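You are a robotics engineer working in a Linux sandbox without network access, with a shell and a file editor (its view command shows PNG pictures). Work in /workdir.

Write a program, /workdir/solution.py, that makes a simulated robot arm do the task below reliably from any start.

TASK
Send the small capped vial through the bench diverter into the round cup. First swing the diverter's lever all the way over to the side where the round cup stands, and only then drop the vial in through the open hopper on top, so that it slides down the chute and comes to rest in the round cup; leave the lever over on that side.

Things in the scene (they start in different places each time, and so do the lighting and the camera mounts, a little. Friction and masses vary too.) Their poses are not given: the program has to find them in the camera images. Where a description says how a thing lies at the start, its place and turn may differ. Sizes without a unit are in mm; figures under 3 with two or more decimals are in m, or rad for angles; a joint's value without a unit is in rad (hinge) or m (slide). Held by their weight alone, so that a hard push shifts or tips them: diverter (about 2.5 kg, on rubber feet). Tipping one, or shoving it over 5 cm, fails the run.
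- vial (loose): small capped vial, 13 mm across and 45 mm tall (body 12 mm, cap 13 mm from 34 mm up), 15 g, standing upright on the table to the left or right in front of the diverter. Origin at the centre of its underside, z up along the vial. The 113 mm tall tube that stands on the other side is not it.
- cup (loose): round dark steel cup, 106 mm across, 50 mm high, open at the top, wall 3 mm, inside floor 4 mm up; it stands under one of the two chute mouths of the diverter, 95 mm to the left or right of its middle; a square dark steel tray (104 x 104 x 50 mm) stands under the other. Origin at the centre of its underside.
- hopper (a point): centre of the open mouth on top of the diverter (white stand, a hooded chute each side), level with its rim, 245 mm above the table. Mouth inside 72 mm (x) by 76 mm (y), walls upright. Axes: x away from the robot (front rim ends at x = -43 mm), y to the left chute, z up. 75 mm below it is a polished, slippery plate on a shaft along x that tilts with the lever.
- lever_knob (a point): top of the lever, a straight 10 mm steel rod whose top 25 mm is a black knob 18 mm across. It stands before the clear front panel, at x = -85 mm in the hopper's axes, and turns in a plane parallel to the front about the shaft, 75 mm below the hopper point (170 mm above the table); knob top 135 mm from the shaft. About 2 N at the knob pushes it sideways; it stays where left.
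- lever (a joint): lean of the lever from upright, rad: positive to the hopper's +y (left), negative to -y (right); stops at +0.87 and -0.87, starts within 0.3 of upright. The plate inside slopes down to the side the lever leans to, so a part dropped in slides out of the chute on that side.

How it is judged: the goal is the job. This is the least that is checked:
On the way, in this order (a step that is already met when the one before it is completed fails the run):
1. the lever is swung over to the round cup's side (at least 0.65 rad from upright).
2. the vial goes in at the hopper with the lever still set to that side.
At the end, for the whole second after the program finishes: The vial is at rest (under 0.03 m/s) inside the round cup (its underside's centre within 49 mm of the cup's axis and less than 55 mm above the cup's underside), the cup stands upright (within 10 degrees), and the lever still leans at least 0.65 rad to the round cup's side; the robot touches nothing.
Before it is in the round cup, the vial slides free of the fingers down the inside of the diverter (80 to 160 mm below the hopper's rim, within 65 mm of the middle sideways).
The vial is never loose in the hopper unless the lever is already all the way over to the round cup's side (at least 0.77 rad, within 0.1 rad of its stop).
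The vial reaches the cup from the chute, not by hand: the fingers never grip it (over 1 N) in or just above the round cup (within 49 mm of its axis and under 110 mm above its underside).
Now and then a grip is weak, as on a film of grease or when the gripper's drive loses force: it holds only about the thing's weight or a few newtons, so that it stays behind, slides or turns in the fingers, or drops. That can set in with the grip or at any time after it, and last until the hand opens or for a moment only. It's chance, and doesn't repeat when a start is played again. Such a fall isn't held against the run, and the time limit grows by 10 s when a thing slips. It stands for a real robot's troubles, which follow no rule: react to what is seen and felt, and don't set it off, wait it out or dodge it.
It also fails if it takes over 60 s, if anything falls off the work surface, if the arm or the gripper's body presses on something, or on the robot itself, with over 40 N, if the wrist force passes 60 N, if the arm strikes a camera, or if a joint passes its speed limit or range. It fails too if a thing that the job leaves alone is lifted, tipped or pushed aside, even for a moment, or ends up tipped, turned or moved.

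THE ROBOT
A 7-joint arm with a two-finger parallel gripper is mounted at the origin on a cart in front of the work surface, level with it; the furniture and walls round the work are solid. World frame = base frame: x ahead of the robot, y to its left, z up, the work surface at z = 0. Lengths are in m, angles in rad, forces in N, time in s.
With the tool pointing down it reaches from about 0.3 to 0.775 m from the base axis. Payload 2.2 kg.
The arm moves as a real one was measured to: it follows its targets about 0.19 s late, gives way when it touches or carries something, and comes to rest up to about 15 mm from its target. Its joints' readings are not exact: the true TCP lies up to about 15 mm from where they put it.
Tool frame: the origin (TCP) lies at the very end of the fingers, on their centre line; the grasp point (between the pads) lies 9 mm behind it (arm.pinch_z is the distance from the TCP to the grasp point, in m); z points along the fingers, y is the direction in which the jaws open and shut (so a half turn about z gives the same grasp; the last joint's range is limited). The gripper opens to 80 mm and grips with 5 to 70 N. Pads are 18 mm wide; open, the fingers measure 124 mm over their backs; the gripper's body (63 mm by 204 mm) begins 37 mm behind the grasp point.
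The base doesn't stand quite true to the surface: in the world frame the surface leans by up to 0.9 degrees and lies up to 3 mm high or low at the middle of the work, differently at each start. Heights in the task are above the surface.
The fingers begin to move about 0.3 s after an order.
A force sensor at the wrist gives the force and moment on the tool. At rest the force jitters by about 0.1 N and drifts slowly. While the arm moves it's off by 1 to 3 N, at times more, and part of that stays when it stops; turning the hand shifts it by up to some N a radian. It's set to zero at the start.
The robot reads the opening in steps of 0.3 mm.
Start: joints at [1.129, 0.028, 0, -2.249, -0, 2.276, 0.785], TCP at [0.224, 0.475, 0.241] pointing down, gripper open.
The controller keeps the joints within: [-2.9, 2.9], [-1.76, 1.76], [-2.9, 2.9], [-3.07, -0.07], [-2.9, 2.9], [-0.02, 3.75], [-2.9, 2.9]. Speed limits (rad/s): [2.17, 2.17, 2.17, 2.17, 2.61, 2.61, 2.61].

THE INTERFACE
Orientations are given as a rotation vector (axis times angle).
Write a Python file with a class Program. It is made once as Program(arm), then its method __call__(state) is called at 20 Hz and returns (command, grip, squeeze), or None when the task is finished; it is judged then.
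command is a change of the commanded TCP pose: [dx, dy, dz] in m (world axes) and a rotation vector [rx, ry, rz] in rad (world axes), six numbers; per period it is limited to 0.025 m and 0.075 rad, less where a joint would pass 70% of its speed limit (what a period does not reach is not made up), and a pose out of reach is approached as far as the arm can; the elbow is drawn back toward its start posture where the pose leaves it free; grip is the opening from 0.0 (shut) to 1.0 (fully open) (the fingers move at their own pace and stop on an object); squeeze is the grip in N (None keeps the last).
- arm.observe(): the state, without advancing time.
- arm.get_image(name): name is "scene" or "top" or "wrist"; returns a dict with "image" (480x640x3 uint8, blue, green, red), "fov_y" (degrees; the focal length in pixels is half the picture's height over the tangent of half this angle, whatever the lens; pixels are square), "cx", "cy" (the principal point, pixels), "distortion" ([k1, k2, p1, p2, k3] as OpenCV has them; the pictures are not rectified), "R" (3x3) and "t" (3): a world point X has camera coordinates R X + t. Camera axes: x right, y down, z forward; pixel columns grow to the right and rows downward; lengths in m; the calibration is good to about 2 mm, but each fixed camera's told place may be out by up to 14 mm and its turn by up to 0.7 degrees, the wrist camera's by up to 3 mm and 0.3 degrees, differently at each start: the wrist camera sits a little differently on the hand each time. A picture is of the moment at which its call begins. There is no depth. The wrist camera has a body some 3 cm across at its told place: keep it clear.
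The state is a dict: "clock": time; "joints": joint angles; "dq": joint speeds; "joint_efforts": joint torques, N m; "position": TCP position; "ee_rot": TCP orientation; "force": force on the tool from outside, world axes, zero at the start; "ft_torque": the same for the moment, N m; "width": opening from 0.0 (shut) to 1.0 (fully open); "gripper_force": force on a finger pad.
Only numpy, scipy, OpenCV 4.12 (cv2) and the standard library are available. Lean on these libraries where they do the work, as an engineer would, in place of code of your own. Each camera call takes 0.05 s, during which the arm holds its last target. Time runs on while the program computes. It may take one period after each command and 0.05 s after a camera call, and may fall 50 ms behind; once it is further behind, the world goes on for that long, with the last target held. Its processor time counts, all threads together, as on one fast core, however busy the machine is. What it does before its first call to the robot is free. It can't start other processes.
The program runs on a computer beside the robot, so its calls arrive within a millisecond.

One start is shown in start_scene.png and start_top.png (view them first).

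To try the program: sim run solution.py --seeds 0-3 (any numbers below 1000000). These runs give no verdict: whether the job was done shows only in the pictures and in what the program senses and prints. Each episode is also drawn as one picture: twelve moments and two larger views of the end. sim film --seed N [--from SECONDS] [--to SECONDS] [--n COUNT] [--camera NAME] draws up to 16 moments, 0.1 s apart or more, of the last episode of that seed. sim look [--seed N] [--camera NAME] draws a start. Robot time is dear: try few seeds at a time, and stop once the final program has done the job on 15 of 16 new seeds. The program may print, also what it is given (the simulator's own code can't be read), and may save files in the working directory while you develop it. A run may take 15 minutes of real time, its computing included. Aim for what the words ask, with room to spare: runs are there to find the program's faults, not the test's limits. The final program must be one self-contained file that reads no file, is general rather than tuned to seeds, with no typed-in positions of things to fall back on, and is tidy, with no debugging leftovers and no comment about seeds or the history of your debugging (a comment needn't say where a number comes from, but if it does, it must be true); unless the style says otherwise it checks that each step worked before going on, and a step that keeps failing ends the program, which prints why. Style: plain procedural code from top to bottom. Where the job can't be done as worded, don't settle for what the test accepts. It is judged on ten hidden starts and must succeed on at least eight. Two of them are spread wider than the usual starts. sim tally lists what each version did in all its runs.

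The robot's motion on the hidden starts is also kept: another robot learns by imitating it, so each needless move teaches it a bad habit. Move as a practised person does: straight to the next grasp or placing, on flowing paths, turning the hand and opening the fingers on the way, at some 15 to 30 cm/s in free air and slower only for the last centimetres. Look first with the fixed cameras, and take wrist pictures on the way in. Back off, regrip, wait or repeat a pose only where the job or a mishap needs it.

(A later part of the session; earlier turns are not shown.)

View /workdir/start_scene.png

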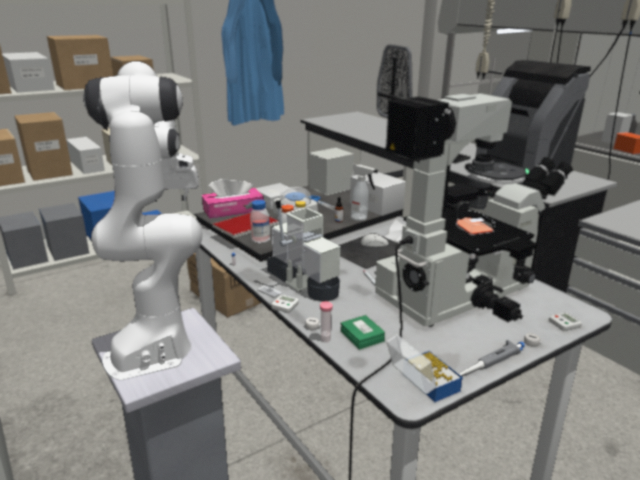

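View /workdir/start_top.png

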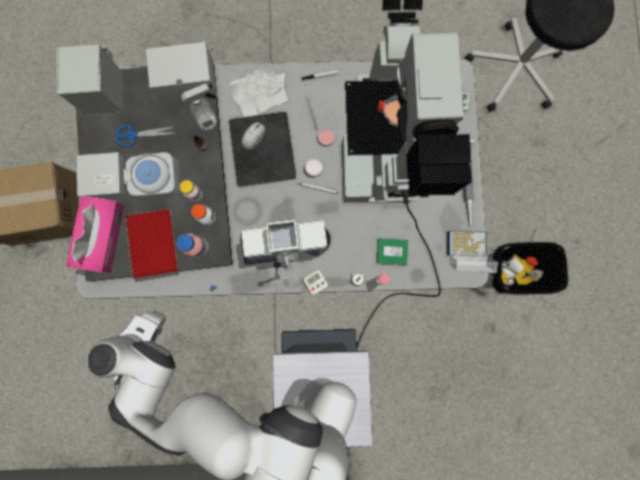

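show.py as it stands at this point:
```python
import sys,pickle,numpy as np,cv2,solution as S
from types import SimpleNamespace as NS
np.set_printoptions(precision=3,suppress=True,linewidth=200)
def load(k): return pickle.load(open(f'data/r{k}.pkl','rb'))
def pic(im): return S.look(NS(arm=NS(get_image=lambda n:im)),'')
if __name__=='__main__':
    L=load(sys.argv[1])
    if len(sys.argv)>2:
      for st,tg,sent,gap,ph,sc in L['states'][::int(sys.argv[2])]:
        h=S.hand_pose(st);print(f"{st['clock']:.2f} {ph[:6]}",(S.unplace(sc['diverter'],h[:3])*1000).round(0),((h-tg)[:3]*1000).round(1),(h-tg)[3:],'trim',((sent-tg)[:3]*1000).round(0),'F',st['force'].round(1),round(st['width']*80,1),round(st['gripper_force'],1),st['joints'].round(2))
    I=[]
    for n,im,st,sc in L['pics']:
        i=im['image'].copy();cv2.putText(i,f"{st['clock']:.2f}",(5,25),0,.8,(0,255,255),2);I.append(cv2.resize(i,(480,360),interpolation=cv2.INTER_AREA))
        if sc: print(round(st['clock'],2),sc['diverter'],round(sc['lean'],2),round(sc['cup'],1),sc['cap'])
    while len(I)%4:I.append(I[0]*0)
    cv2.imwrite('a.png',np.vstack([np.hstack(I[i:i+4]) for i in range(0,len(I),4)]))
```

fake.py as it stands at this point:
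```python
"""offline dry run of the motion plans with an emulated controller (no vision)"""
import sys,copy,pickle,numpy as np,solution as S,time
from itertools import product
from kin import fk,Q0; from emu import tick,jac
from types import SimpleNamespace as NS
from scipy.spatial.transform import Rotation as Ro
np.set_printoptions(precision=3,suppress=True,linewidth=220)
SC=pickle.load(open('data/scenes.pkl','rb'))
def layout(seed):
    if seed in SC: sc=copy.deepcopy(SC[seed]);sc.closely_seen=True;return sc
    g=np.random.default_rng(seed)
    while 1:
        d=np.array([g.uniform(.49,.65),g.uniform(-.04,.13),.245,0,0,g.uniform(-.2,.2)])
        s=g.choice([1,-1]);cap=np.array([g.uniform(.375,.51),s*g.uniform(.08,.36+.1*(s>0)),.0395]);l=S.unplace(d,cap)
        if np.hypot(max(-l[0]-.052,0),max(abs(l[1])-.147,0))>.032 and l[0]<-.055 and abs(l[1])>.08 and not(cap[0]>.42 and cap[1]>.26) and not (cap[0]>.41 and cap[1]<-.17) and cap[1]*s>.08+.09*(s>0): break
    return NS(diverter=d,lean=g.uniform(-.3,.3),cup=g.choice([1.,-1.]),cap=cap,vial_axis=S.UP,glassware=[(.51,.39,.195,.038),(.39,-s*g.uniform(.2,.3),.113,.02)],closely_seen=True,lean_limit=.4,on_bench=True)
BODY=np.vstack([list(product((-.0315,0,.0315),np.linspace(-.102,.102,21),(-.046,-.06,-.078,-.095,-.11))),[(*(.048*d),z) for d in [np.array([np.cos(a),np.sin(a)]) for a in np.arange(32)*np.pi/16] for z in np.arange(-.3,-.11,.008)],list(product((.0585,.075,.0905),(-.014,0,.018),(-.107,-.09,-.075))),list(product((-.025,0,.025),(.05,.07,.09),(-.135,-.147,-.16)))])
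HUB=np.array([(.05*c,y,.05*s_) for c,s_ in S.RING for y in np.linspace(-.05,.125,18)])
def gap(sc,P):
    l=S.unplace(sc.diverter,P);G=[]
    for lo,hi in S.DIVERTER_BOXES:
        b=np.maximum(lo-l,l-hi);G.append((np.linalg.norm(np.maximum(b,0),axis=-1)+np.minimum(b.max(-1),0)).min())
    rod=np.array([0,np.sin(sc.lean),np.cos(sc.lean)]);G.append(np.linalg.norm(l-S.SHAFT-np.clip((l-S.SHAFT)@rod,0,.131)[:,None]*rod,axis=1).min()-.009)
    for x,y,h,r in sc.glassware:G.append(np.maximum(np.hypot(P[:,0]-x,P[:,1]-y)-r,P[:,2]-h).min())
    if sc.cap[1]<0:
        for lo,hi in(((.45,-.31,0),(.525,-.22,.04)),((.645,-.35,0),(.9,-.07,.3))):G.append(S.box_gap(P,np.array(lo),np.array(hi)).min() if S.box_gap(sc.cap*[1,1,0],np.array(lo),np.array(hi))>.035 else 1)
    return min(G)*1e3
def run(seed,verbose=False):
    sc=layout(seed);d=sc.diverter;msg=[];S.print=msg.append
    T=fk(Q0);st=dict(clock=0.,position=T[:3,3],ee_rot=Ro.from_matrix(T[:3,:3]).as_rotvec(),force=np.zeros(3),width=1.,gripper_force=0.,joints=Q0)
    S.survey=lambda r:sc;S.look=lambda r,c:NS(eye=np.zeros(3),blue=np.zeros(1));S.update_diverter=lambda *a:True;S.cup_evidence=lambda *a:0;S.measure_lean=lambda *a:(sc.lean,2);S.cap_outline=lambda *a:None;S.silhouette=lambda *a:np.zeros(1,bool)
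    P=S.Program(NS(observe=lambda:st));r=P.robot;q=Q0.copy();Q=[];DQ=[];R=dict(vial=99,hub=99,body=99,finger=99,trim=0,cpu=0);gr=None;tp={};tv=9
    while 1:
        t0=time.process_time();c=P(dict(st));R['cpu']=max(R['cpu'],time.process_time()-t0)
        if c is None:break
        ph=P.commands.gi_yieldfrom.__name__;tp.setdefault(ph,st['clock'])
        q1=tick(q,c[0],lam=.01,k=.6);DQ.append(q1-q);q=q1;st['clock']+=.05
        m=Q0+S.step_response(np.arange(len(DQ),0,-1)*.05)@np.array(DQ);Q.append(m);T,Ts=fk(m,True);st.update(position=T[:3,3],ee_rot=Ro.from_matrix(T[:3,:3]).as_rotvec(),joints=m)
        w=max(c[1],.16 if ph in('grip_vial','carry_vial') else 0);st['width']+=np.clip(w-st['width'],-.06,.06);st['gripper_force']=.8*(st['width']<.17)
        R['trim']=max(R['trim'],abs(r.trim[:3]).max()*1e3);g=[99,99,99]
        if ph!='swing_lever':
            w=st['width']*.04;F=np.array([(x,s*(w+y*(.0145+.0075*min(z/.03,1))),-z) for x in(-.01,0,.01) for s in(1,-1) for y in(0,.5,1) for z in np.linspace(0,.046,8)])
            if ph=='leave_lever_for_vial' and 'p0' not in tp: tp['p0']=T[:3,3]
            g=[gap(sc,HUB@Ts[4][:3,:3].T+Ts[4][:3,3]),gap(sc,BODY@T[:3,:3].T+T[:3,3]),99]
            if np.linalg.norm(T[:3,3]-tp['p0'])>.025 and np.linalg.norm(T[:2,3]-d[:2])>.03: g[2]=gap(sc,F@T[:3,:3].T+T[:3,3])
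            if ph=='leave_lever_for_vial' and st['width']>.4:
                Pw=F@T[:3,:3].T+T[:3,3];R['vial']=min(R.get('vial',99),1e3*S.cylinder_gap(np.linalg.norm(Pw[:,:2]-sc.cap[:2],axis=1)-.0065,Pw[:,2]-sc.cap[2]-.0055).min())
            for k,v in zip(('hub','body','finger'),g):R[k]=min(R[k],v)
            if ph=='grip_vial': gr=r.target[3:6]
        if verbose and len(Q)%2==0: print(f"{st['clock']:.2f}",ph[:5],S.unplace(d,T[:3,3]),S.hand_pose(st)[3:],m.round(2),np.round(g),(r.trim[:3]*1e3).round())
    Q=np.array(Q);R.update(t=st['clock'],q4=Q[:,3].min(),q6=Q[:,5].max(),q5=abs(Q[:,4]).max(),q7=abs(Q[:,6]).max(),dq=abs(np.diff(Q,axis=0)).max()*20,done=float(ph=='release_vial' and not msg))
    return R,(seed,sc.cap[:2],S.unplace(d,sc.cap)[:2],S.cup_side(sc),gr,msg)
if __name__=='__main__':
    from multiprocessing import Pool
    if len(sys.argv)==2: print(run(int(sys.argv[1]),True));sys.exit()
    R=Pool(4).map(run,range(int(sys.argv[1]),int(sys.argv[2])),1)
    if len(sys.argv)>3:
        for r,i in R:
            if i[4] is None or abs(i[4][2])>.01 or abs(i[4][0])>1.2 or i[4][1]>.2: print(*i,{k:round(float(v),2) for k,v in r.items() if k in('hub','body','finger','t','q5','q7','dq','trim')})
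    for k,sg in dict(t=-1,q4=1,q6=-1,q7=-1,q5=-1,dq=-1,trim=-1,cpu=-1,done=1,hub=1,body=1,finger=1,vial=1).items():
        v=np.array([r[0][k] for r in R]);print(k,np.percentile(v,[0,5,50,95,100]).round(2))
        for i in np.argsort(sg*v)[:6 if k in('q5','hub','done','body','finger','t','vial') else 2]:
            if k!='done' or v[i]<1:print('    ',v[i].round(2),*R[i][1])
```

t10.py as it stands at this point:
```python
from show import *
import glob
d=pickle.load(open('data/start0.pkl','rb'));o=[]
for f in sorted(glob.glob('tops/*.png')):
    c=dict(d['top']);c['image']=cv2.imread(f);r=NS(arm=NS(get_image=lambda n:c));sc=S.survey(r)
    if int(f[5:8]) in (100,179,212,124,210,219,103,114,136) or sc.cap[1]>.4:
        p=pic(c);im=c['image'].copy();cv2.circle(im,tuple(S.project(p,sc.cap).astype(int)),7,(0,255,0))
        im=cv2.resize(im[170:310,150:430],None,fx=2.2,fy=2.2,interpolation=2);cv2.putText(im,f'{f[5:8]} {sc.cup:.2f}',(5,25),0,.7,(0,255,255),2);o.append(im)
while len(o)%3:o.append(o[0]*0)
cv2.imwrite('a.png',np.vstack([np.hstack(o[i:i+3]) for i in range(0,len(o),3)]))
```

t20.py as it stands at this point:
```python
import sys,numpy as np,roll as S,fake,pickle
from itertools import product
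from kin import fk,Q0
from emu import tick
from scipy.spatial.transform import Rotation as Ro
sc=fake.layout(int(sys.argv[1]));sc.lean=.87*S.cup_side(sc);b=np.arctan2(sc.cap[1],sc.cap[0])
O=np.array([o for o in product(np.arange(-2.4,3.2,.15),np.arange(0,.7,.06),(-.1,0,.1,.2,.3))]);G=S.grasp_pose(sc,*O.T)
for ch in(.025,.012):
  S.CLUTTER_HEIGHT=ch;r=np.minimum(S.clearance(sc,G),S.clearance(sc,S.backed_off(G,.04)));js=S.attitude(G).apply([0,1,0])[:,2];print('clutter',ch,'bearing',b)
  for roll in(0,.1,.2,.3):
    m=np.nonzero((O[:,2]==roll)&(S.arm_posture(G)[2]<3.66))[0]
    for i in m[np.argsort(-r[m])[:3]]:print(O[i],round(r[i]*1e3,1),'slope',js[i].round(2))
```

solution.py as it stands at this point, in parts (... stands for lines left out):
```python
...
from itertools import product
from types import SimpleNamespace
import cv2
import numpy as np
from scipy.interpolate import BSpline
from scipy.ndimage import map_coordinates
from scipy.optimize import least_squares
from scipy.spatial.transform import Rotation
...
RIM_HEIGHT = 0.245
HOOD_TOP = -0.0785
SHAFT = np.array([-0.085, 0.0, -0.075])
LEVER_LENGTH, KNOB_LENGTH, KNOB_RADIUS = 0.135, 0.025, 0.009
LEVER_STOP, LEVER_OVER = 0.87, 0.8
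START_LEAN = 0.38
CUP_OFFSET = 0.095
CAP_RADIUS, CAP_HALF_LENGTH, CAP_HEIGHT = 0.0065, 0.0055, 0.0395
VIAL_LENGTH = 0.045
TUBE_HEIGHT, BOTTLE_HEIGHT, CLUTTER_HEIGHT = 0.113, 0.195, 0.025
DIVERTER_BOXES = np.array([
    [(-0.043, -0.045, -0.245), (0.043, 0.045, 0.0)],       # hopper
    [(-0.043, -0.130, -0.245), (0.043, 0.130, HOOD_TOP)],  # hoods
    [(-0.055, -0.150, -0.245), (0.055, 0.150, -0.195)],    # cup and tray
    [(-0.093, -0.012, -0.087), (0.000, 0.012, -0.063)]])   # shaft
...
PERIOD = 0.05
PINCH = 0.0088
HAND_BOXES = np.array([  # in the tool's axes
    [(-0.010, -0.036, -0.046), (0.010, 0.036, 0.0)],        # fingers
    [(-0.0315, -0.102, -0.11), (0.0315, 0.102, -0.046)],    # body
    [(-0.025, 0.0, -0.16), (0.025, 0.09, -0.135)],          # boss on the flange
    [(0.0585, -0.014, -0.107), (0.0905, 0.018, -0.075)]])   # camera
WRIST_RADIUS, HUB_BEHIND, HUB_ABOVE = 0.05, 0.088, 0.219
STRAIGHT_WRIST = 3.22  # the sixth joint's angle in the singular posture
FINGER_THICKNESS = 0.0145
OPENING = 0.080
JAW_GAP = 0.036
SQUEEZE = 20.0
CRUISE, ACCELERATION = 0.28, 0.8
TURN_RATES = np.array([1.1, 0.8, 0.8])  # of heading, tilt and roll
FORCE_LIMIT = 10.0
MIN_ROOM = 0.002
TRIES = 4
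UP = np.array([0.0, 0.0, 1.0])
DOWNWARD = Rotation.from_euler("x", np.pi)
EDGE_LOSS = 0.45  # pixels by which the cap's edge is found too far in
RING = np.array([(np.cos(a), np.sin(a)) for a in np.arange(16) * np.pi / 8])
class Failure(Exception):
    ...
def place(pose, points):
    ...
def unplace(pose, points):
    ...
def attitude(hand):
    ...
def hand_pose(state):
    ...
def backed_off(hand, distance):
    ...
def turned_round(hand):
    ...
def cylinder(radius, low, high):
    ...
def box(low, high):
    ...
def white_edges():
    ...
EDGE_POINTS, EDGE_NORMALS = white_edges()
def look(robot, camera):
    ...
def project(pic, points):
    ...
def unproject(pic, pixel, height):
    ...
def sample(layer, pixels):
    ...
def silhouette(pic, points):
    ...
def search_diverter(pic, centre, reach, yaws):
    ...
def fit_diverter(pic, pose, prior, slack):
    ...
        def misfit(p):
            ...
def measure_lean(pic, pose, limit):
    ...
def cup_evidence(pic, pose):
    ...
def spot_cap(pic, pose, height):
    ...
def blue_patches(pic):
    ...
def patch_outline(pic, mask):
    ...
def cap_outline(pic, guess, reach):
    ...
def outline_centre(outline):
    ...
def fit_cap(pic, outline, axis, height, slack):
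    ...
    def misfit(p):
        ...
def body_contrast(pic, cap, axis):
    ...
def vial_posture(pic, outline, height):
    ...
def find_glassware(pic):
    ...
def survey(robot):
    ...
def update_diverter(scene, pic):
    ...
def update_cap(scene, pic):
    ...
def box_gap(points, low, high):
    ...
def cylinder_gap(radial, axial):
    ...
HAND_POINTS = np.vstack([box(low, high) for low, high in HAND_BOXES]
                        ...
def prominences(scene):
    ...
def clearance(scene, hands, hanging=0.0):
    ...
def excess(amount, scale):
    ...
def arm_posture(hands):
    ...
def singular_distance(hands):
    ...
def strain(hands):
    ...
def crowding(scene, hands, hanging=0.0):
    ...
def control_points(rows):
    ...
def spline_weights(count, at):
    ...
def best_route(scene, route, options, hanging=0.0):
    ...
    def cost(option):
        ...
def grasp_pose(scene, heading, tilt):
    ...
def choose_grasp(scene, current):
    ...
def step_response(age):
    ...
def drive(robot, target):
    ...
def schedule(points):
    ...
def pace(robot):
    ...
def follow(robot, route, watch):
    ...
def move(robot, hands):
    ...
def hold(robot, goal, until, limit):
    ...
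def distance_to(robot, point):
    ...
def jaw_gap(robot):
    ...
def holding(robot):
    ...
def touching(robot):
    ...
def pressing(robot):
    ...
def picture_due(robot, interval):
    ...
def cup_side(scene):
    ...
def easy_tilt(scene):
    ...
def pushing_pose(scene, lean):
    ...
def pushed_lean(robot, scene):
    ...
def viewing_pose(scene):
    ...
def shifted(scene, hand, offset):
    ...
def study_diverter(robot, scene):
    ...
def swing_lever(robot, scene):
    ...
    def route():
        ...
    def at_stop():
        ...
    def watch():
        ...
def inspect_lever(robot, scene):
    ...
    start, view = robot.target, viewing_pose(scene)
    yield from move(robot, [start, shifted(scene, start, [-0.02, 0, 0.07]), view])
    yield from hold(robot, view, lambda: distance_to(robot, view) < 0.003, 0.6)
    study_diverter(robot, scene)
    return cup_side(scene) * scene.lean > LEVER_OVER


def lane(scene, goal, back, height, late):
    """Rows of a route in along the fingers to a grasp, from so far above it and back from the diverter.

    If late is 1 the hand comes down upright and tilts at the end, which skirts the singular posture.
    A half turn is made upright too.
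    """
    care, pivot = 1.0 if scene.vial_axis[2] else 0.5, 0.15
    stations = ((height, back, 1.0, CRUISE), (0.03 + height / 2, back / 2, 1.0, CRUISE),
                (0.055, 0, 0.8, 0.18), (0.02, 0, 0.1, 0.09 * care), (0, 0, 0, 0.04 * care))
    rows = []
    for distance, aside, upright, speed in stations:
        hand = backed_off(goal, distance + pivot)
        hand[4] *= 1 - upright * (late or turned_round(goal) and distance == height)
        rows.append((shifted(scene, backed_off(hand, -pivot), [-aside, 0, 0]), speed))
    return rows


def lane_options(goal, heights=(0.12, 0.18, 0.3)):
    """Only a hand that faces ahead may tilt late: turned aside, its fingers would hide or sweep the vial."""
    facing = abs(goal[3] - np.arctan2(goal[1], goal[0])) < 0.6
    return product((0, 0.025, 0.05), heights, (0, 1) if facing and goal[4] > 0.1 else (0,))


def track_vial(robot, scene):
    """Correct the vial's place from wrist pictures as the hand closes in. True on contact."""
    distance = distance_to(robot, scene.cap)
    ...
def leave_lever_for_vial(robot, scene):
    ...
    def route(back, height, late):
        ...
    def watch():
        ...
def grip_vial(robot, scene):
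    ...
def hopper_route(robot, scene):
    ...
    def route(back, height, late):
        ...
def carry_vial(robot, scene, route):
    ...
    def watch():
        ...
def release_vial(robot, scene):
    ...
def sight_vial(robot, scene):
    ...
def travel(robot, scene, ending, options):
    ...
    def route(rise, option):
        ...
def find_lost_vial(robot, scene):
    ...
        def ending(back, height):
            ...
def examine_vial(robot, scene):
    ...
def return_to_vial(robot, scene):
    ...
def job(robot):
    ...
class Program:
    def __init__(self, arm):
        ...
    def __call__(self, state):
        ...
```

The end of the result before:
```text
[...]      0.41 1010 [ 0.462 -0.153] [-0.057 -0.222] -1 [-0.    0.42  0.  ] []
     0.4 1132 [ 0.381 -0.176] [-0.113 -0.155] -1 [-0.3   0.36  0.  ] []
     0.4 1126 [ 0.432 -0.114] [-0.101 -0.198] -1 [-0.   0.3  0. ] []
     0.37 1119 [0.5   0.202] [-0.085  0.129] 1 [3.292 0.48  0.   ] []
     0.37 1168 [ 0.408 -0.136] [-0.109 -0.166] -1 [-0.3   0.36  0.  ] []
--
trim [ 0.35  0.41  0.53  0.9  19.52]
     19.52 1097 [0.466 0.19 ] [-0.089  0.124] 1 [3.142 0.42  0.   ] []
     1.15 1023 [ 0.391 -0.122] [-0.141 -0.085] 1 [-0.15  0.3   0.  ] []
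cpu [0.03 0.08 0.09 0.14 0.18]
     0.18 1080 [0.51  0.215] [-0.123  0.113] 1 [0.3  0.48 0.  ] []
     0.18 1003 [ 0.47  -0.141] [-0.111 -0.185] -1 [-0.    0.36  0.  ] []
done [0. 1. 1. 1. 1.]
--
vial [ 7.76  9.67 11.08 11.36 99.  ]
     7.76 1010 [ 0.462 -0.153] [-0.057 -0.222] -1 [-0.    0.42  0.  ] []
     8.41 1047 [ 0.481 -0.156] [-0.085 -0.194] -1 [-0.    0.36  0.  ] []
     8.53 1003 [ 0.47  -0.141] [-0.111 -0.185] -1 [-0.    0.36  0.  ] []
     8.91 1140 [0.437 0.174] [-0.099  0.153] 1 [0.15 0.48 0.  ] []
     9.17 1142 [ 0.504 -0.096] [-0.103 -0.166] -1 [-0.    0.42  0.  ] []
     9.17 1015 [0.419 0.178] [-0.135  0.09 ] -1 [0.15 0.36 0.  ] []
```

```bash
cd /workdir && sim run solution.py --seeds 303; sim run solution.py --seeds 400-403
```

```text
seed 303: ran (14.95 s)
  peaks (forces smoothed over 0.04 s; joint_speed as a share of its limit): {'wrist_N': 3.86, 'joint_speed': 0.54}
seed 303 drawn, picture: /workdir/pics/film_38_303.png
1 run
seed 400: ran (12.94 s, 0.29 s of it while the program computed)
  peaks (forces smoothed over 0.04 s; joint_speed as a share of its limit): {'wrist_N': 4.58, 'joint_speed': 0.49}
seed 401: ran (13.02 s, 0.12 s of it while the program computed)
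  peaks (forces smoothed over 0.04 s; joint_speed as a share of its limit): {'wrist_N': 4.58, 'joint_speed': 0.56}
seed 402: ran (23.71 s, 0.31 s of it while the program computed)
  peaks (forces smoothed over 0.04 s; joint_speed as a share of its limit): {'wrist_N': 4.52, 'joint_speed': 0.7}
seed 403: ran (13.17 s, 0.07 s of it while the program computed)
  peaks (forces smoothed over 0.04 s; joint_speed as a share of its limit): {'wrist_N': 4.63, 'joint_speed': 0.34}
seed 400 drawn, picture: /workdir/pics/film_42_400.png
seed 401 drawn, picture: /workdir/pics/film_42_401.png
seed 402 drawn, picture: /workdir/pics/film_42_402.png
seed 403 drawn, picture: /workdir/pics/film_42_403.png
4 run
```

```bash
cd /workdir && sim film --seed 402 --from 4 --to 23 --n 16 --camera scene; sim look --seed 402 --camera top
```

View /workdir/pics/film_42_402.png

```text
picture: /workdir/pics/part_0_402.png
picture: /workdir/pics/look_158.png
```

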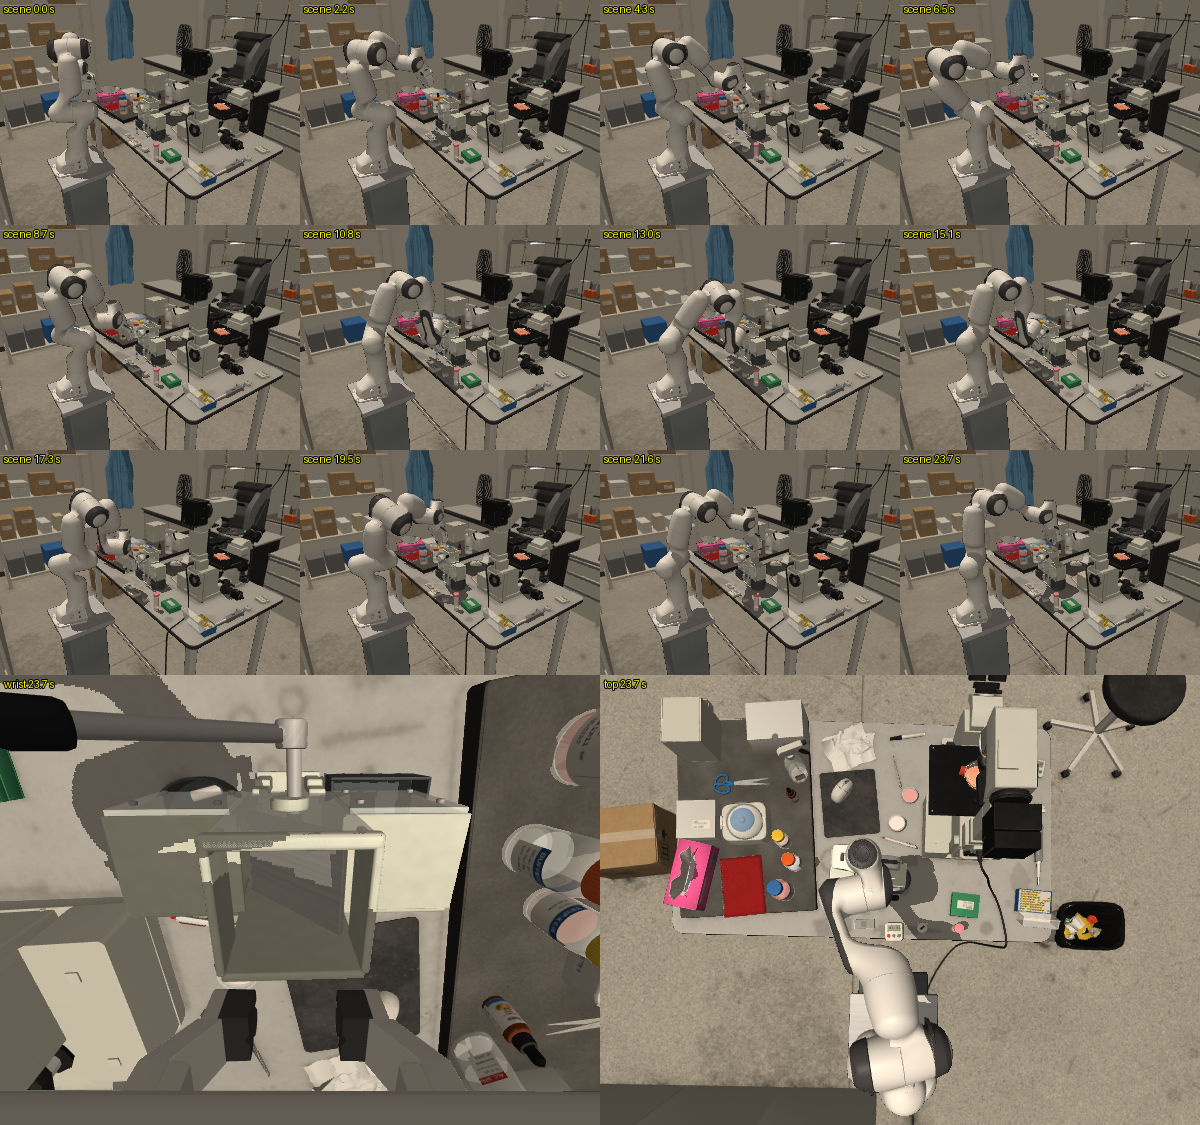

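```bash
cd /workdir && cat > addtop.py <<'E'
from show import *
import subprocess,shutil
Sc=pickle.load(open('data/scenes.pkl','rb'));d=pickle.load(open('data/start0.pkl','rb'))
for k in sys.argv[1:]:
    f=subprocess.run(['sim','look','--seed',k,'--camera','top'],capture_output=True,text=True).stdout.split()[-1];shutil.copy(f,f'tops/{k}.png')
    c=dict(d['top']);c['image']=cv2.imread(f);Sc[int(k)]=S.survey(NS(arm=NS(get_image=lambda n:c)))
pickle.dump(Sc,open('data/scenes.pkl','wb'))
E
export OMP_NUM_THREADS=1 OPENBLAS_NUM_THREADS=1; python3 addtop.py 402 24; python3 fake.py 402 | sed -n '44,$p' | awk 'NR%2 || /vial/' | sed 's/np.float64//g'; sed -i 's/import sys,numpy as np,roll as S/import sys,numpy as np,roll as S/' t20.py; python3 t20.py 402 | head -4
```

```text
4.40 leave [-0.084 -0.075  0.005] [-0.087  0.401 -0.   ] [ 0.32 -0.15 -0.23 -2.59 -0.09  2.84  1.04] [170.  31.  99.] [ 0.  0. -0.]
4.60 leave [-0.086 -0.072  0.009] [-0.087  0.401  0.   ] [ 0.31 -0.16 -0.21 -2.59 -0.09  2.83  1.04] [173.  35.  99.] [ 0.  0. -0.]
4.80 leave [-0.1   -0.066  0.021] [-0.086  0.401  0.   ] [ 0.29 -0.22 -0.18 -2.62 -0.1   2.8   1.07] [190.  52.  99.] [-0. -0. -0.]
5.00 leave [-0.12  -0.064  0.023] [-0.035  0.395 -0.001] [ 0.29 -0.28 -0.16 -2.67 -0.11  2.78  1.04] [204.  60.  22.] [ 0. -0. -0.]
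5.20 leave [-0.131 -0.062  0.015] [ 0.133  0.375 -0.   ] [ 0.31 -0.3  -0.18 -2.69 -0.13  2.78  0.89] [205.  55.  24.] [0. 0. 0.]
5.40 leave [-0.14  -0.059  0.004] [0.358 0.348 0.   ] [ 0.35 -0.29 -0.21 -2.71 -0.14  2.77  0.69] [202.  47.  25.] [-0.  0.  0.]
5.60 leave [-0.147 -0.056 -0.005] [0.581 0.322 0.   ] [ 0.38 -0.28 -0.24 -2.72 -0.16  2.76  0.49] [199.  39.  27.] [0. 0. 0.]
5.80 leave [-0.153 -0.053 -0.015] [ 0.798  0.296 -0.   ] [ 0.42 -0.27 -0.26 -2.72 -0.16  2.75  0.28] [195.  31.  30.] [ 0.  0. -0.]
6.00 leave [-0.159 -0.049 -0.025] [ 1.014  0.27  -0.   ] [ 0.45 -0.26 -0.29 -2.73 -0.17  2.75  0.08] [191.  20.  34.] [ 0.  0. -0.]
6.20 leave [-0.165 -0.046 -0.035] [ 1.231  0.245 -0.   ] [ 0.48 -0.24 -0.31 -2.73 -0.17  2.74 -0.13] [186.  10.  38.] [ 0.  0. -0.]
6.40 leave [-0.17  -0.043 -0.044] [ 1.449  0.219 -0.   ] [ 0.51 -0.22 -0.33 -2.73 -0.17  2.73 -0.33] [182.  10.  44.] [ 0.  0. -0.]
6.60 leave [-0.175 -0.04  -0.054] [ 1.666  0.193 -0.   ] [ 0.54 -0.2  -0.34 -2.73 -0.16  2.73 -0.55] [177.  18.  47.] [ 0.  0. -0.]
6.80 leave [-0.18  -0.037 -0.064] [1.884 0.169 0.   ] [ 0.56 -0.18 -0.35 -2.73 -0.15  2.73 -0.76] [173.  25.  52.] [ 0.  0. -0.]
7.00 leave [-0.184 -0.033 -0.074] [2.102 0.147 0.   ] [ 0.58 -0.16 -0.36 -2.73 -0.13  2.73 -0.98] [169.  34.  58.] [ 0.  0. -0.]
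7.20 leave [-0.188 -0.029 -0.084] [2.32  0.129 0.   ] [ 0.6  -0.13 -0.37 -2.73 -0.11  2.74 -1.2 ] [165.  41.  65.] [ 0.  0. -0.]
7.40 leave [-0.192 -0.025 -0.094] [2.54  0.116 0.   ] [ 0.61 -0.1  -0.36 -2.73 -0.09  2.76 -1.43] [162.  47.  73.] [ 0.  0. -0.]
7.60 leave [-0.194 -0.021 -0.104] [2.759 0.109 0.   ] [ 0.62 -0.06 -0.36 -2.73 -0.06  2.78 -1.65] [159.  61.  82.] [ 0.  0. -0.]
7.80 leave [-0.194 -0.016 -0.114] [2.978 0.115 0.   ] [ 0.63 -0.03 -0.34 -2.73 -0.03  2.82 -1.89] [156.  72.  90.] [ 0.  0. -0.]
8.00 leave [-0.19  -0.009 -0.124] [3.177 0.146 0.   ] [ 0.62  0.02 -0.31 -2.73  0.02  2.9  -2.11] [154.  70.  90.] [ 0. -0.  0.]
8.20 leave [-0.178 -0.001 -0.131] [3.292 0.219 0.001] [ 0.59  0.07 -0.26 -2.73  0.11  3.02 -2.28] [157.  57.  78.] [-0. -0.  0.]
8.40 leave [-0.165  0.004 -0.134] [ 3.302  0.302 -0.001] [ 0.51  0.12 -0.15 -2.73  0.25  3.15 -2.4 ] [160.  49.  67.] [-0. -0.  0.]
8.60 leave [-0.153  0.008 -0.136] [ 3.292  0.371 -0.003] [ 0.33  0.17  0.05 -2.71  0.34  3.26 -2.47] [162.  41.  58.] [0. 0. 0.]
8.80 leave [-0.14   0.014 -0.141] [ 3.289  0.439 -0.   ] [ 0.17  0.23  0.2  -2.7   0.3   3.37 -2.46] [157.  31.  50.] [0. 0. 0.]
9.00 leave [-0.128  0.02  -0.154] [3.291 0.482 0.004] [ 0.13  0.32  0.23 -2.66  0.25  3.46 -2.43] [148.  24.  45.] [ 0.  0. -0.]
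9.20 leave [-0.115  0.025 -0.181] [3.292 0.484 0.002] [ 0.16  0.43  0.19 -2.59  0.23  3.51 -2.42] [134.  24.  46.] [ 0. -0. -0.]
9.40 leave [-0.105  0.028 -0.203] [ 3.292  0.48  -0.001] [ 0.19  0.51  0.16 -2.54  0.21  3.53 -2.41] [125.  18.  33.] [ 0. -0. -0.]
9.60 grip_ [-0.1    0.031 -0.214] [ 3.292  0.479 -0.001] [ 0.2   0.55  0.14 -2.51  0.2   3.54 -2.4 ] [120.  13.  28.] [0. 0. 0.]
9.80 grip_ [-0.098  0.032 -0.217] [ 3.292  0.48  -0.   ] [ 0.21  0.56  0.13 -2.5   0.18  3.54 -2.38] [118.  13.  29.] [0. 0. 0.]
10.00 carry [-0.098  0.032 -0.216] [3.291 0.48  0.   ] [ 0.22  0.56  0.12 -2.5   0.17  3.54 -2.37] [117.  13.  29.] [0. 0. 0.]
10.20 carry [-0.104  0.029 -0.204] [3.292 0.48  0.   ] [ 0.22  0.51  0.12 -2.53  0.15  3.53 -2.36] [121.  17.  35.] [-0. -0. -0.]
10.40 carry [-0.12   0.023 -0.17 ] [3.292 0.48  0.   ] [ 0.22  0.38  0.12 -2.63  0.15  3.48 -2.34] [134.  25.  50.] [-0. -0. -0.]
10.60 carry [-0.138  0.015 -0.143] [ 3.291  0.452 -0.001] [ 0.23  0.24  0.11 -2.7   0.15  3.4  -2.33] [149.  29.  49.] [-0. -0. -0.]
10.80 carry [-0.158  0.007 -0.134] [ 3.292  0.352 -0.001] [ 0.34  0.14  0.   -2.73  0.18  3.22 -2.34] [156.  44.  61.] [0. 0. 0.]
11.00 carry [-0.177  0.    -0.13 ] [3.291 0.232 0.005] [ 0.48  0.07 -0.15 -2.73  0.1   3.04 -2.27] [156.  56.  77.] [ 0. -0.  0.]
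11.20 carry [-0.191 -0.008 -0.117] [3.277 0.113 0.001] [ 0.5  -0.   -0.2  -2.71  0.    2.82 -2.19] [153.  57.  87.] [ 0. -1.  0.]
11.40 carry [-0.187 -0.014 -0.08 ] [ 3.237  0.046 -0.005] [ 0.47 -0.09 -0.19 -2.65 -0.04  2.61 -2.13] [158.  48.  79.] [ 0. -0.  0.]
11.60 carry [-0.167 -0.014 -0.028] [ 3.178  0.043 -0.003] [ 0.44 -0.16 -0.17 -2.56 -0.05  2.44 -2.09] [178.  33.  62.] [-0.  0. -0.]
11.80 carry [-0.139 -0.011  0.023] [3.121 0.069 0.001] [ 0.42 -0.18 -0.16 -2.44 -0.04  2.33 -2.05] [203.  53.  60.] [ 0.  0. -0.]
12.00 carry [-0.102 -0.007  0.061] [3.075 0.092 0.002] [ 0.4  -0.14 -0.16 -2.29 -0.03  2.24 -2.03] [223.  88.  78.] [ 0.  0. -0.]
12.20 carry [-0.057 -0.004  0.076] [3.054 0.101 0.001] [ 0.38 -0.03 -0.17 -2.12 -0.    2.2  -2.05] [225.  98.  77.] [ 0.  0. -0.]
12.40 carry [-0.017 -0.001  0.064] [ 3.053  0.101 -0.   ] [ 0.36  0.1  -0.17 -2.    0.02  2.2  -2.08] [208.  91.  99.] [ 0.  0. -0.]
12.60 carry [0.003 0.001 0.039] [ 3.055  0.1   -0.   ] [ 0.35  0.18 -0.16 -1.96  0.04  2.24 -2.1 ] [182.  78.  99.] [0. 0. 0.]
12.80 carry [0.007 0.001 0.018] [3.055 0.1   0.   ] [ 0.33  0.22 -0.15 -1.97  0.04  2.28 -2.1 ] [162.  60.  99.] [0. 0. 0.]
13.00 relea [0.006 0.001 0.006] [3.055 0.1   0.   ] [ 0.32  0.23 -0.13 -1.98  0.04  2.31 -2.1 ] [150.  48.  99.] [0. 0. 0.]
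13.20 relea [0.006 0.001 0.006] [ 3.055  0.1   -0.   ] [ 0.32  0.23 -0.13 -1.98  0.04  2.31 -2.1 ] [149.  47.  99.] [0. 0. 0.]
13.40 relea [0.006 0.001 0.025] [3.055 0.1   0.   ] [ 0.31  0.21 -0.12 -1.96  0.03  2.27 -2.1 ] [169.  67.  99.] [-0. -0.  0.]
({'vial': (10.901776395582814), 'hub': 99, 'body': (6.315862958246258), 'finger': (17.524952189066337), 'trim': (0.5170652566790568), 'cpu': 0.08367619199999998, 't': 13.550000000000058, 'q4': (-2.7344509426818044), 'q6': (3.5430161469220005), 'q5': (0.3376125094055773), 'q7': (2.47392243737149), 'dq': (1.1609975075881351), 'done': 1.0}, (402, array([0.501, 0.158]), array([-0.102,  0.03 ]), -1, array([3.292, 0.48 , 0.   ]), []))
clutter 0.025 bearing 0.3059790991715265
[3.15 0.48 0.  ] 16.8 slope 0.14
[3.15 0.42 0.  ] 13.9 slope 0.12
[3.   0.42 0.  ] 13.9 slope 0.18
```

```bash
cd /workdir && cat > t22.py <<'E'
import sys,numpy as np,solution as S,fake
from multiprocessing import Pool
lay=fake.layout;br=S.best_route
def f(a):
    seed,j=a
    def layout(s):
        sc=lay(s);g=np.random.default_rng(j);d=np.r_[g.normal(0,.012,2),0];sc.diverter=sc.diverter+np.r_[d,g.normal(0,.012,2),0];sc.cap=sc.cap+d+np.r_[g.normal(0,.004,2),0];return sc
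    fake.layout=layout;opts=[]
    def b(scene,route,options,**k):
        last=[]
        def r(*o): last[:]=o;return route(*o)
        x=br(scene,r,options,**k);x();opts.append(tuple(last));return x
    S.best_route=b
    r,i=fake.run(seed);return a,i[1],i[2],i[4],opts,{k:round(float(v),2) for k,v in r.items() if k in('hub','body','finger','t','q5','q7','trim','vial')},i[-1]
R=Pool(4).map(f,[(s,j) for s in(402,24,124,179,100,1097,1119,1095) for j in range(10)],1)
for x in R:
    if x[5]['q5']>.6 or x[5]['trim']>10 or x[5]['body']<5 or x[6]:print(*x)
print(np.percentile([x[5]['t'] for x in R],[10,50,90]),np.percentile([x[5]['body'] for x in R],[10,50,90]))
E
OMP_NUM_THREADS=1 OPENBLAS_NUM_THREADS=1 python3 t22.py
```

```text
(402, 2) [0.511 0.157] [-0.101  0.036] [3.292 0.54  0.   ] [(0, 0.3, 0), (0, 0.12, 0)] {'vial': 11.22, 'hub': -7.88, 'body': 14.55, 'finger': 21.31, 'trim': 31.92, 't': 20.0, 'q5': 2.34, 'q7': 2.39} []
(402, 9) [0.496 0.16 ] [-0.096  0.033] [3.292 0.48  0.   ] [(0, 0.12, 0), (0, 0.12, 0)] {'vial': 10.87, 'hub': 99.0, 'body': 4.13, 'finger': 17.39, 'trim': 0.54, 't': 13.7, 'q5': 0.37, 'q7': 2.49} []
(24, 2) [0.447 0.229] [-0.101  0.122] [3.142 0.42  0.   ] [(0.025, 0.18, 0), (0, 0.12, 0)] {'vial': 9.49, 'hub': 94.23, 'body': 20.23, 'finger': 18.32, 'trim': 16.43, 't': 13.7, 'q5': 0.36, 'q7': 2.18} []
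(24, 3) [0.46  0.199] [-0.105  0.114] [3.142 0.36  0.   ] [(0, 0.18, 0), (0, 0.12, 0)] {'vial': 10.39, 'hub': 99.0, 'body': 4.76, 'finger': 19.82, 'trim': 0.72, 't': 13.7, 'q5': 0.43, 'q7': 2.29} []
(24, 4) [0.423 0.229] [-0.107  0.112] [3.142 0.36  0.   ] [(0.025, 0.18, 0), (0, 0.12, 0)] {'vial': 10.21, 'hub': 99.0, 'body': 19.65, 'finger': 17.68, 'trim': 11.01, 't': 14.7, 'q5': 0.63, 'q7': 2.37} []
(24, 5) [0.432 0.215] [-0.096  0.117] [3.142 0.36  0.   ] [(0.025, 0.18, 0), (0, 0.12, 0)] {'vial': 10.31, 'hub': 96.16, 'body': 14.13, 'finger': 17.66, 'trim': 10.01, 't': 14.75, 'q5': 0.65, 'q7': 2.42} []
(124, 5) [0.491 0.216] [-0.08   0.139] [3.142 0.42  0.   ] [(0, 0.18, 0), (0, 0.12, 0)] {'vial': 10.19, 'hub': 93.29, 'body': 3.87, 'finger': 11.75, 'trim': 0.74, 't': 13.25, 'q5': 0.36, 'q7': 2.32} []
(124, 6) [0.512 0.258] [-0.082  0.149] [3.142 0.54  0.   ] [(0.025, 0.12, 0), (0, 0.12, 0)] {'vial': 9.85, 'hub': 99.0, 'body': 4.47, 'finger': 13.18, 'trim': 0.45, 't': 13.0, 'q5': 0.21, 'q7': 2.27} []
(124, 7) [0.494 0.231] [-0.09   0.135] [3.142 0.42  0.   ] [(0, 0.18, 0), (0, 0.12, 0)] {'vial': 10.33, 'hub': 96.99, 'body': 4.68, 'finger': 20.1, 'trim': 0.81, 't': 12.95, 'q5': 0.32, 'q7': 2.3} []
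(1097, 0) [0.466 0.19 ] [-0.091  0.124] [3.142 0.42  0.   ] [(0.025, 0.18, 0), (0, 0.12, 0)] {'vial': 9.86, 'hub': 99.0, 'body': 20.03, 'finger': 17.63, 'trim': 19.21, 't': 14.6, 'q5': 0.43, 'q7': 2.31} []
(1097, 2) [0.476 0.188] [-0.088  0.129] [3.142 0.48  0.   ] [(0, 0.3, 0), (0, 0.12, 0)] {'vial': 10.31, 'hub': -7.1, 'body': 20.02, 'finger': 20.01, 'trim': 23.36, 't': 22.05, 'q5': 2.19, 'q7': 2.22} []
(1097, 3) [0.489 0.158] [-0.093  0.122] [3.142 0.42  0.   ] [(0.025, 0.12, 0), (0, 0.12, 0)] {'vial': 10.46, 'hub': 99.0, 'body': 1.86, 'finger': 17.75, 'trim': 0.5, 't': 14.55, 'q5': 0.42, 'q7': 2.38} []
(1097, 4) [0.452 0.188] [-0.094  0.12 ] [3.142 0.36  0.   ] [(0.025, 0.18, 0), (0, 0.12, 0)] {'vial': 10.53, 'hub': 99.0, 'body': 14.85, 'finger': 18.12, 'trim': 5.71, 't': 15.15, 'q5': 0.62, 'q7': 2.46} []
(1097, 7) [0.465 0.189] [-0.093  0.121] [3.142 0.42  0.   ] [(0.025, 0.18, 0), (0, 0.12, 0)] {'vial': 9.8, 'hub': 98.76, 'body': 20.36, 'finger': 18.17, 'trim': 16.68, 't': 14.25, 'q5': 0.32, 'q7': 2.28} []
(1097, 8) [0.436 0.173] [-0.099  0.127] [3.142 0.36  0.   ] [(0, 0.18, 0), (0, 0.12, 0)] {'vial': 10.28, 'hub': 99.0, 'body': 6.29, 'finger': 18.82, 'trim': 13.68, 't': 15.25, 'q5': 0.58, 'q7': 2.44} []
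(1119, 2) [0.509 0.201] [-0.083  0.134] [3.142 0.48  0.   ] [(0.025, 0.12, 0), (0, 0.12, 0)] {'vial': 10.05, 'hub': 99.0, 'body': 4.58, 'finger': 12.71, 'trim': 0.48, 't': 13.05, 'q5': 0.34, 'q7': 2.42} []
(1119, 4) [0.486 0.2  ] [-0.09   0.126] [3.292 0.42  0.   ] [(0.025, 0.12, 0), (0, 0.12, 0)] {'vial': 10.67, 'hub': 99.0, 'body': 3.23, 'finger': 18.42, 'trim': 0.46, 't': 13.4, 'q5': 0.39, 'q7': 2.43} []
(1119, 8) [0.47  0.185] [-0.095  0.133] [3.292 0.42  0.   ] [(0.025, 0.12, 0), (0, 0.12, 0)] {'vial': 10.8, 'hub': 99.0, 'body': 4.38, 'finger': 18.64, 'trim': 0.49, 't': 14.15, 'q5': 0.5, 'q7': 2.53} []
[12.045 13.1   14.605] [ 4.752  9.54  19.687]
```

```bash
cd /workdir && python3 - <<'E'
s=open('solution.py').read()
a=s.index("def lane(");b=s.index("def lane_options(")
s=s[:a]+'''def lane(scene, goal, back, height, late):
    """Rows of a route in along the fingers to a grasp, from so far above it and back from the diverter.

    To skirt the singular posture, a hand that is turned round stays upright for the first part,
    and with late = 1 the hand tilts only at the end.
    """
    care, pivot = 1.0 if scene.vial_axis[2] else 0.5, 0.15
    if turned_round(goal):
        stations = [(height + 0.04, back, 1, CRUISE), (0.115, back / 2, 1, CRUISE), (0.085, 0, 0, CRUISE)]
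    else:
        stations = [(height, back, late, CRUISE), (0.03 + height / 2, back / 2, late, CRUISE)]
    stations += [(0.055, 0, 0.8 * late, 0.18), (0.02, 0, 0.1 * late, 0.09 * care), (0, 0, 0, 0.04 * care)]
    rows = []
    for distance, aside, upright, speed in stations:
        hand = backed_off(goal, distance + pivot)
        hand[4] *= 1 - upright
        rows.append((shifted(scene, backed_off(hand, -pivot), [-aside, 0, 0]), speed))
    return rows


'''+s[b:]
open('solution.py','w').write(s)
E
OMP_NUM_THREADS=1 OPENBLAS_NUM_THREADS=1 python3 t22.py
```

```text
(402, 2) [0.511 0.157] [-0.101  0.036] [3.292 0.54  0.   ] [(0, 0.3, 0), (0, 0.12, 0)] {'vial': 11.03, 'hub': 99.0, 'body': 14.31, 'finger': 21.42, 'trim': 1.07, 't': 15.8, 'q5': 0.66, 'q7': 2.75} []
(402, 4) [0.487 0.156] [-0.107  0.025] [3.292 0.48  0.   ] [(0, 0.3, 0), (0, 0.12, 0)] {'vial': 11.11, 'hub': 99.0, 'body': 18.27, 'finger': 21.23, 'trim': 1.05, 't': 15.95, 'q5': 0.67, 'q7': 2.75} []
(402, 5) [0.496 0.143] [-0.097  0.031] [3.292 0.48  0.   ] [(0, 0.3, 0), (0, 0.12, 0)] {'vial': 11.17, 'hub': 99.0, 'body': 8.95, 'finger': 21.61, 'trim': 1.06, 't': 15.8, 'q5': 0.65, 'q7': 2.76} []
(402, 9) [0.496 0.16 ] [-0.096  0.033] [3.292 0.48  0.   ] [(0, 0.3, 0), (0, 0.12, 0)] {'vial': 11.05, 'hub': 99.0, 'body': 8.07, 'finger': 21.1, 'trim': 1.07, 't': 15.6, 'q5': 0.62, 'q7': 2.7} []
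(24, 8) [0.407 0.214] [-0.112  0.119] [3.142 0.36  0.   ] [(0, 0.18, 0), (0, 0.12, 0)] {'vial': 10.36, 'hub': 99.0, 'body': 27.45, 'finger': 19.51, 'trim': 0.49, 't': 15.6, 'q5': 0.62, 'q7': 2.37} []
(124, 6) [0.512 0.258] [-0.082  0.149] [3.142 0.54  0.   ] [(0, 0.3, 0), (0, 0.12, 0)] {'vial': 9.67, 'hub': 99.0, 'body': 4.51, 'finger': 13.2, 'trim': 0.92, 't': 14.35, 'q5': 0.44, 'q7': 2.28} []
[12.47  14.2   15.555] [ 7.521 15.41  22.334]
```

```bash
cd /workdir && export OMP_NUM_THREADS=1 OPENBLAS_NUM_THREADS=1; python3 fake.py 100 220 | grep -v '^    '; unset OMP_NUM_THREADS OPENBLAS_NUM_THREADS; sim run solution.py --seeds 402; sim run solution.py --seeds 500-503
```

```text
t [ 9.55 10.1  10.9  12.01 14.5 ]
q4 [-2.95 -2.91 -2.75 -2.63 -2.56]
q6 [2.7  2.76 2.88 3.55 3.66]
q7 [0.88 0.98 1.24 1.92 2.7 ]
q5 [0.09 0.13 0.22 0.34 0.4 ]
dq [0.64 0.68 0.87 1.31 1.56]
trim [0.37 0.41 0.57 0.85 1.88]
cpu [0.07 0.08 0.08 0.12 0.13]
done [1. 1. 1. 1. 1.]
hub [23.43 32.23 95.45 99.   99.  ]
body [ 7.67 14.17 29.91 34.64 37.81]
finger [ 6.27 15.79 18.54 21.24 21.79]
vial [ 8.55 10.   11.1  11.36 11.47]
seed 402: ran (17.1 s, 0.05 s of it while the program computed)
  peaks (forces smoothed over 0.04 s; joint_speed as a share of its limit): {'wrist_N': 4.37, 'joint_speed': 0.6}
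seed 402 drawn, picture: /workdir/pics/film_43_402.png
1 run
seed 500: ran (10.65 s, 0.15 s of it while the program computed)
  peaks (forces smoothed over 0.04 s; joint_speed as a share of its limit): {'wrist_N': 13.28, 'joint_speed': 0.3}
  printed:
    Stopped: the hand met something on its way to the hopper.
seed 501: ran (13.69 s, 0.14 s of it while the program computed)
  peaks (forces smoothed over 0.04 s; joint_speed as a share of its limit): {'wrist_N': 3.37, 'joint_speed': 0.4}
seed 502: ran (17.32 s, 0.17 s of it while the program computed)
  peaks (forces smoothed over 0.04 s; joint_speed as a share of its limit): {'wrist_N': 5.63, 'joint_speed': 0.54}
seed 503: ran (4.17 s, 0.17 s of it while the program computed)
  peaks (forces smoothed over 0.04 s; joint_speed as a share of its limit): {'wrist_N': 20.95, 'joint_speed': 0.26}
  printed:
    Stopped: the hand met something hard on its way to the lever's stop.
seed 500 drawn, picture: /workdir/pics/film_47_500.png
seed 501 drawn, picture: /workdir/pics/film_47_501.png
seed 502 drawn, picture: /workdir/pics/film_47_502.png
seed 503 drawn, picture: /workdir/pics/film_47_503.png
4 run
```

View /workdir/pics/film_47_500.png

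View /workdir/pics/film_47_503.png

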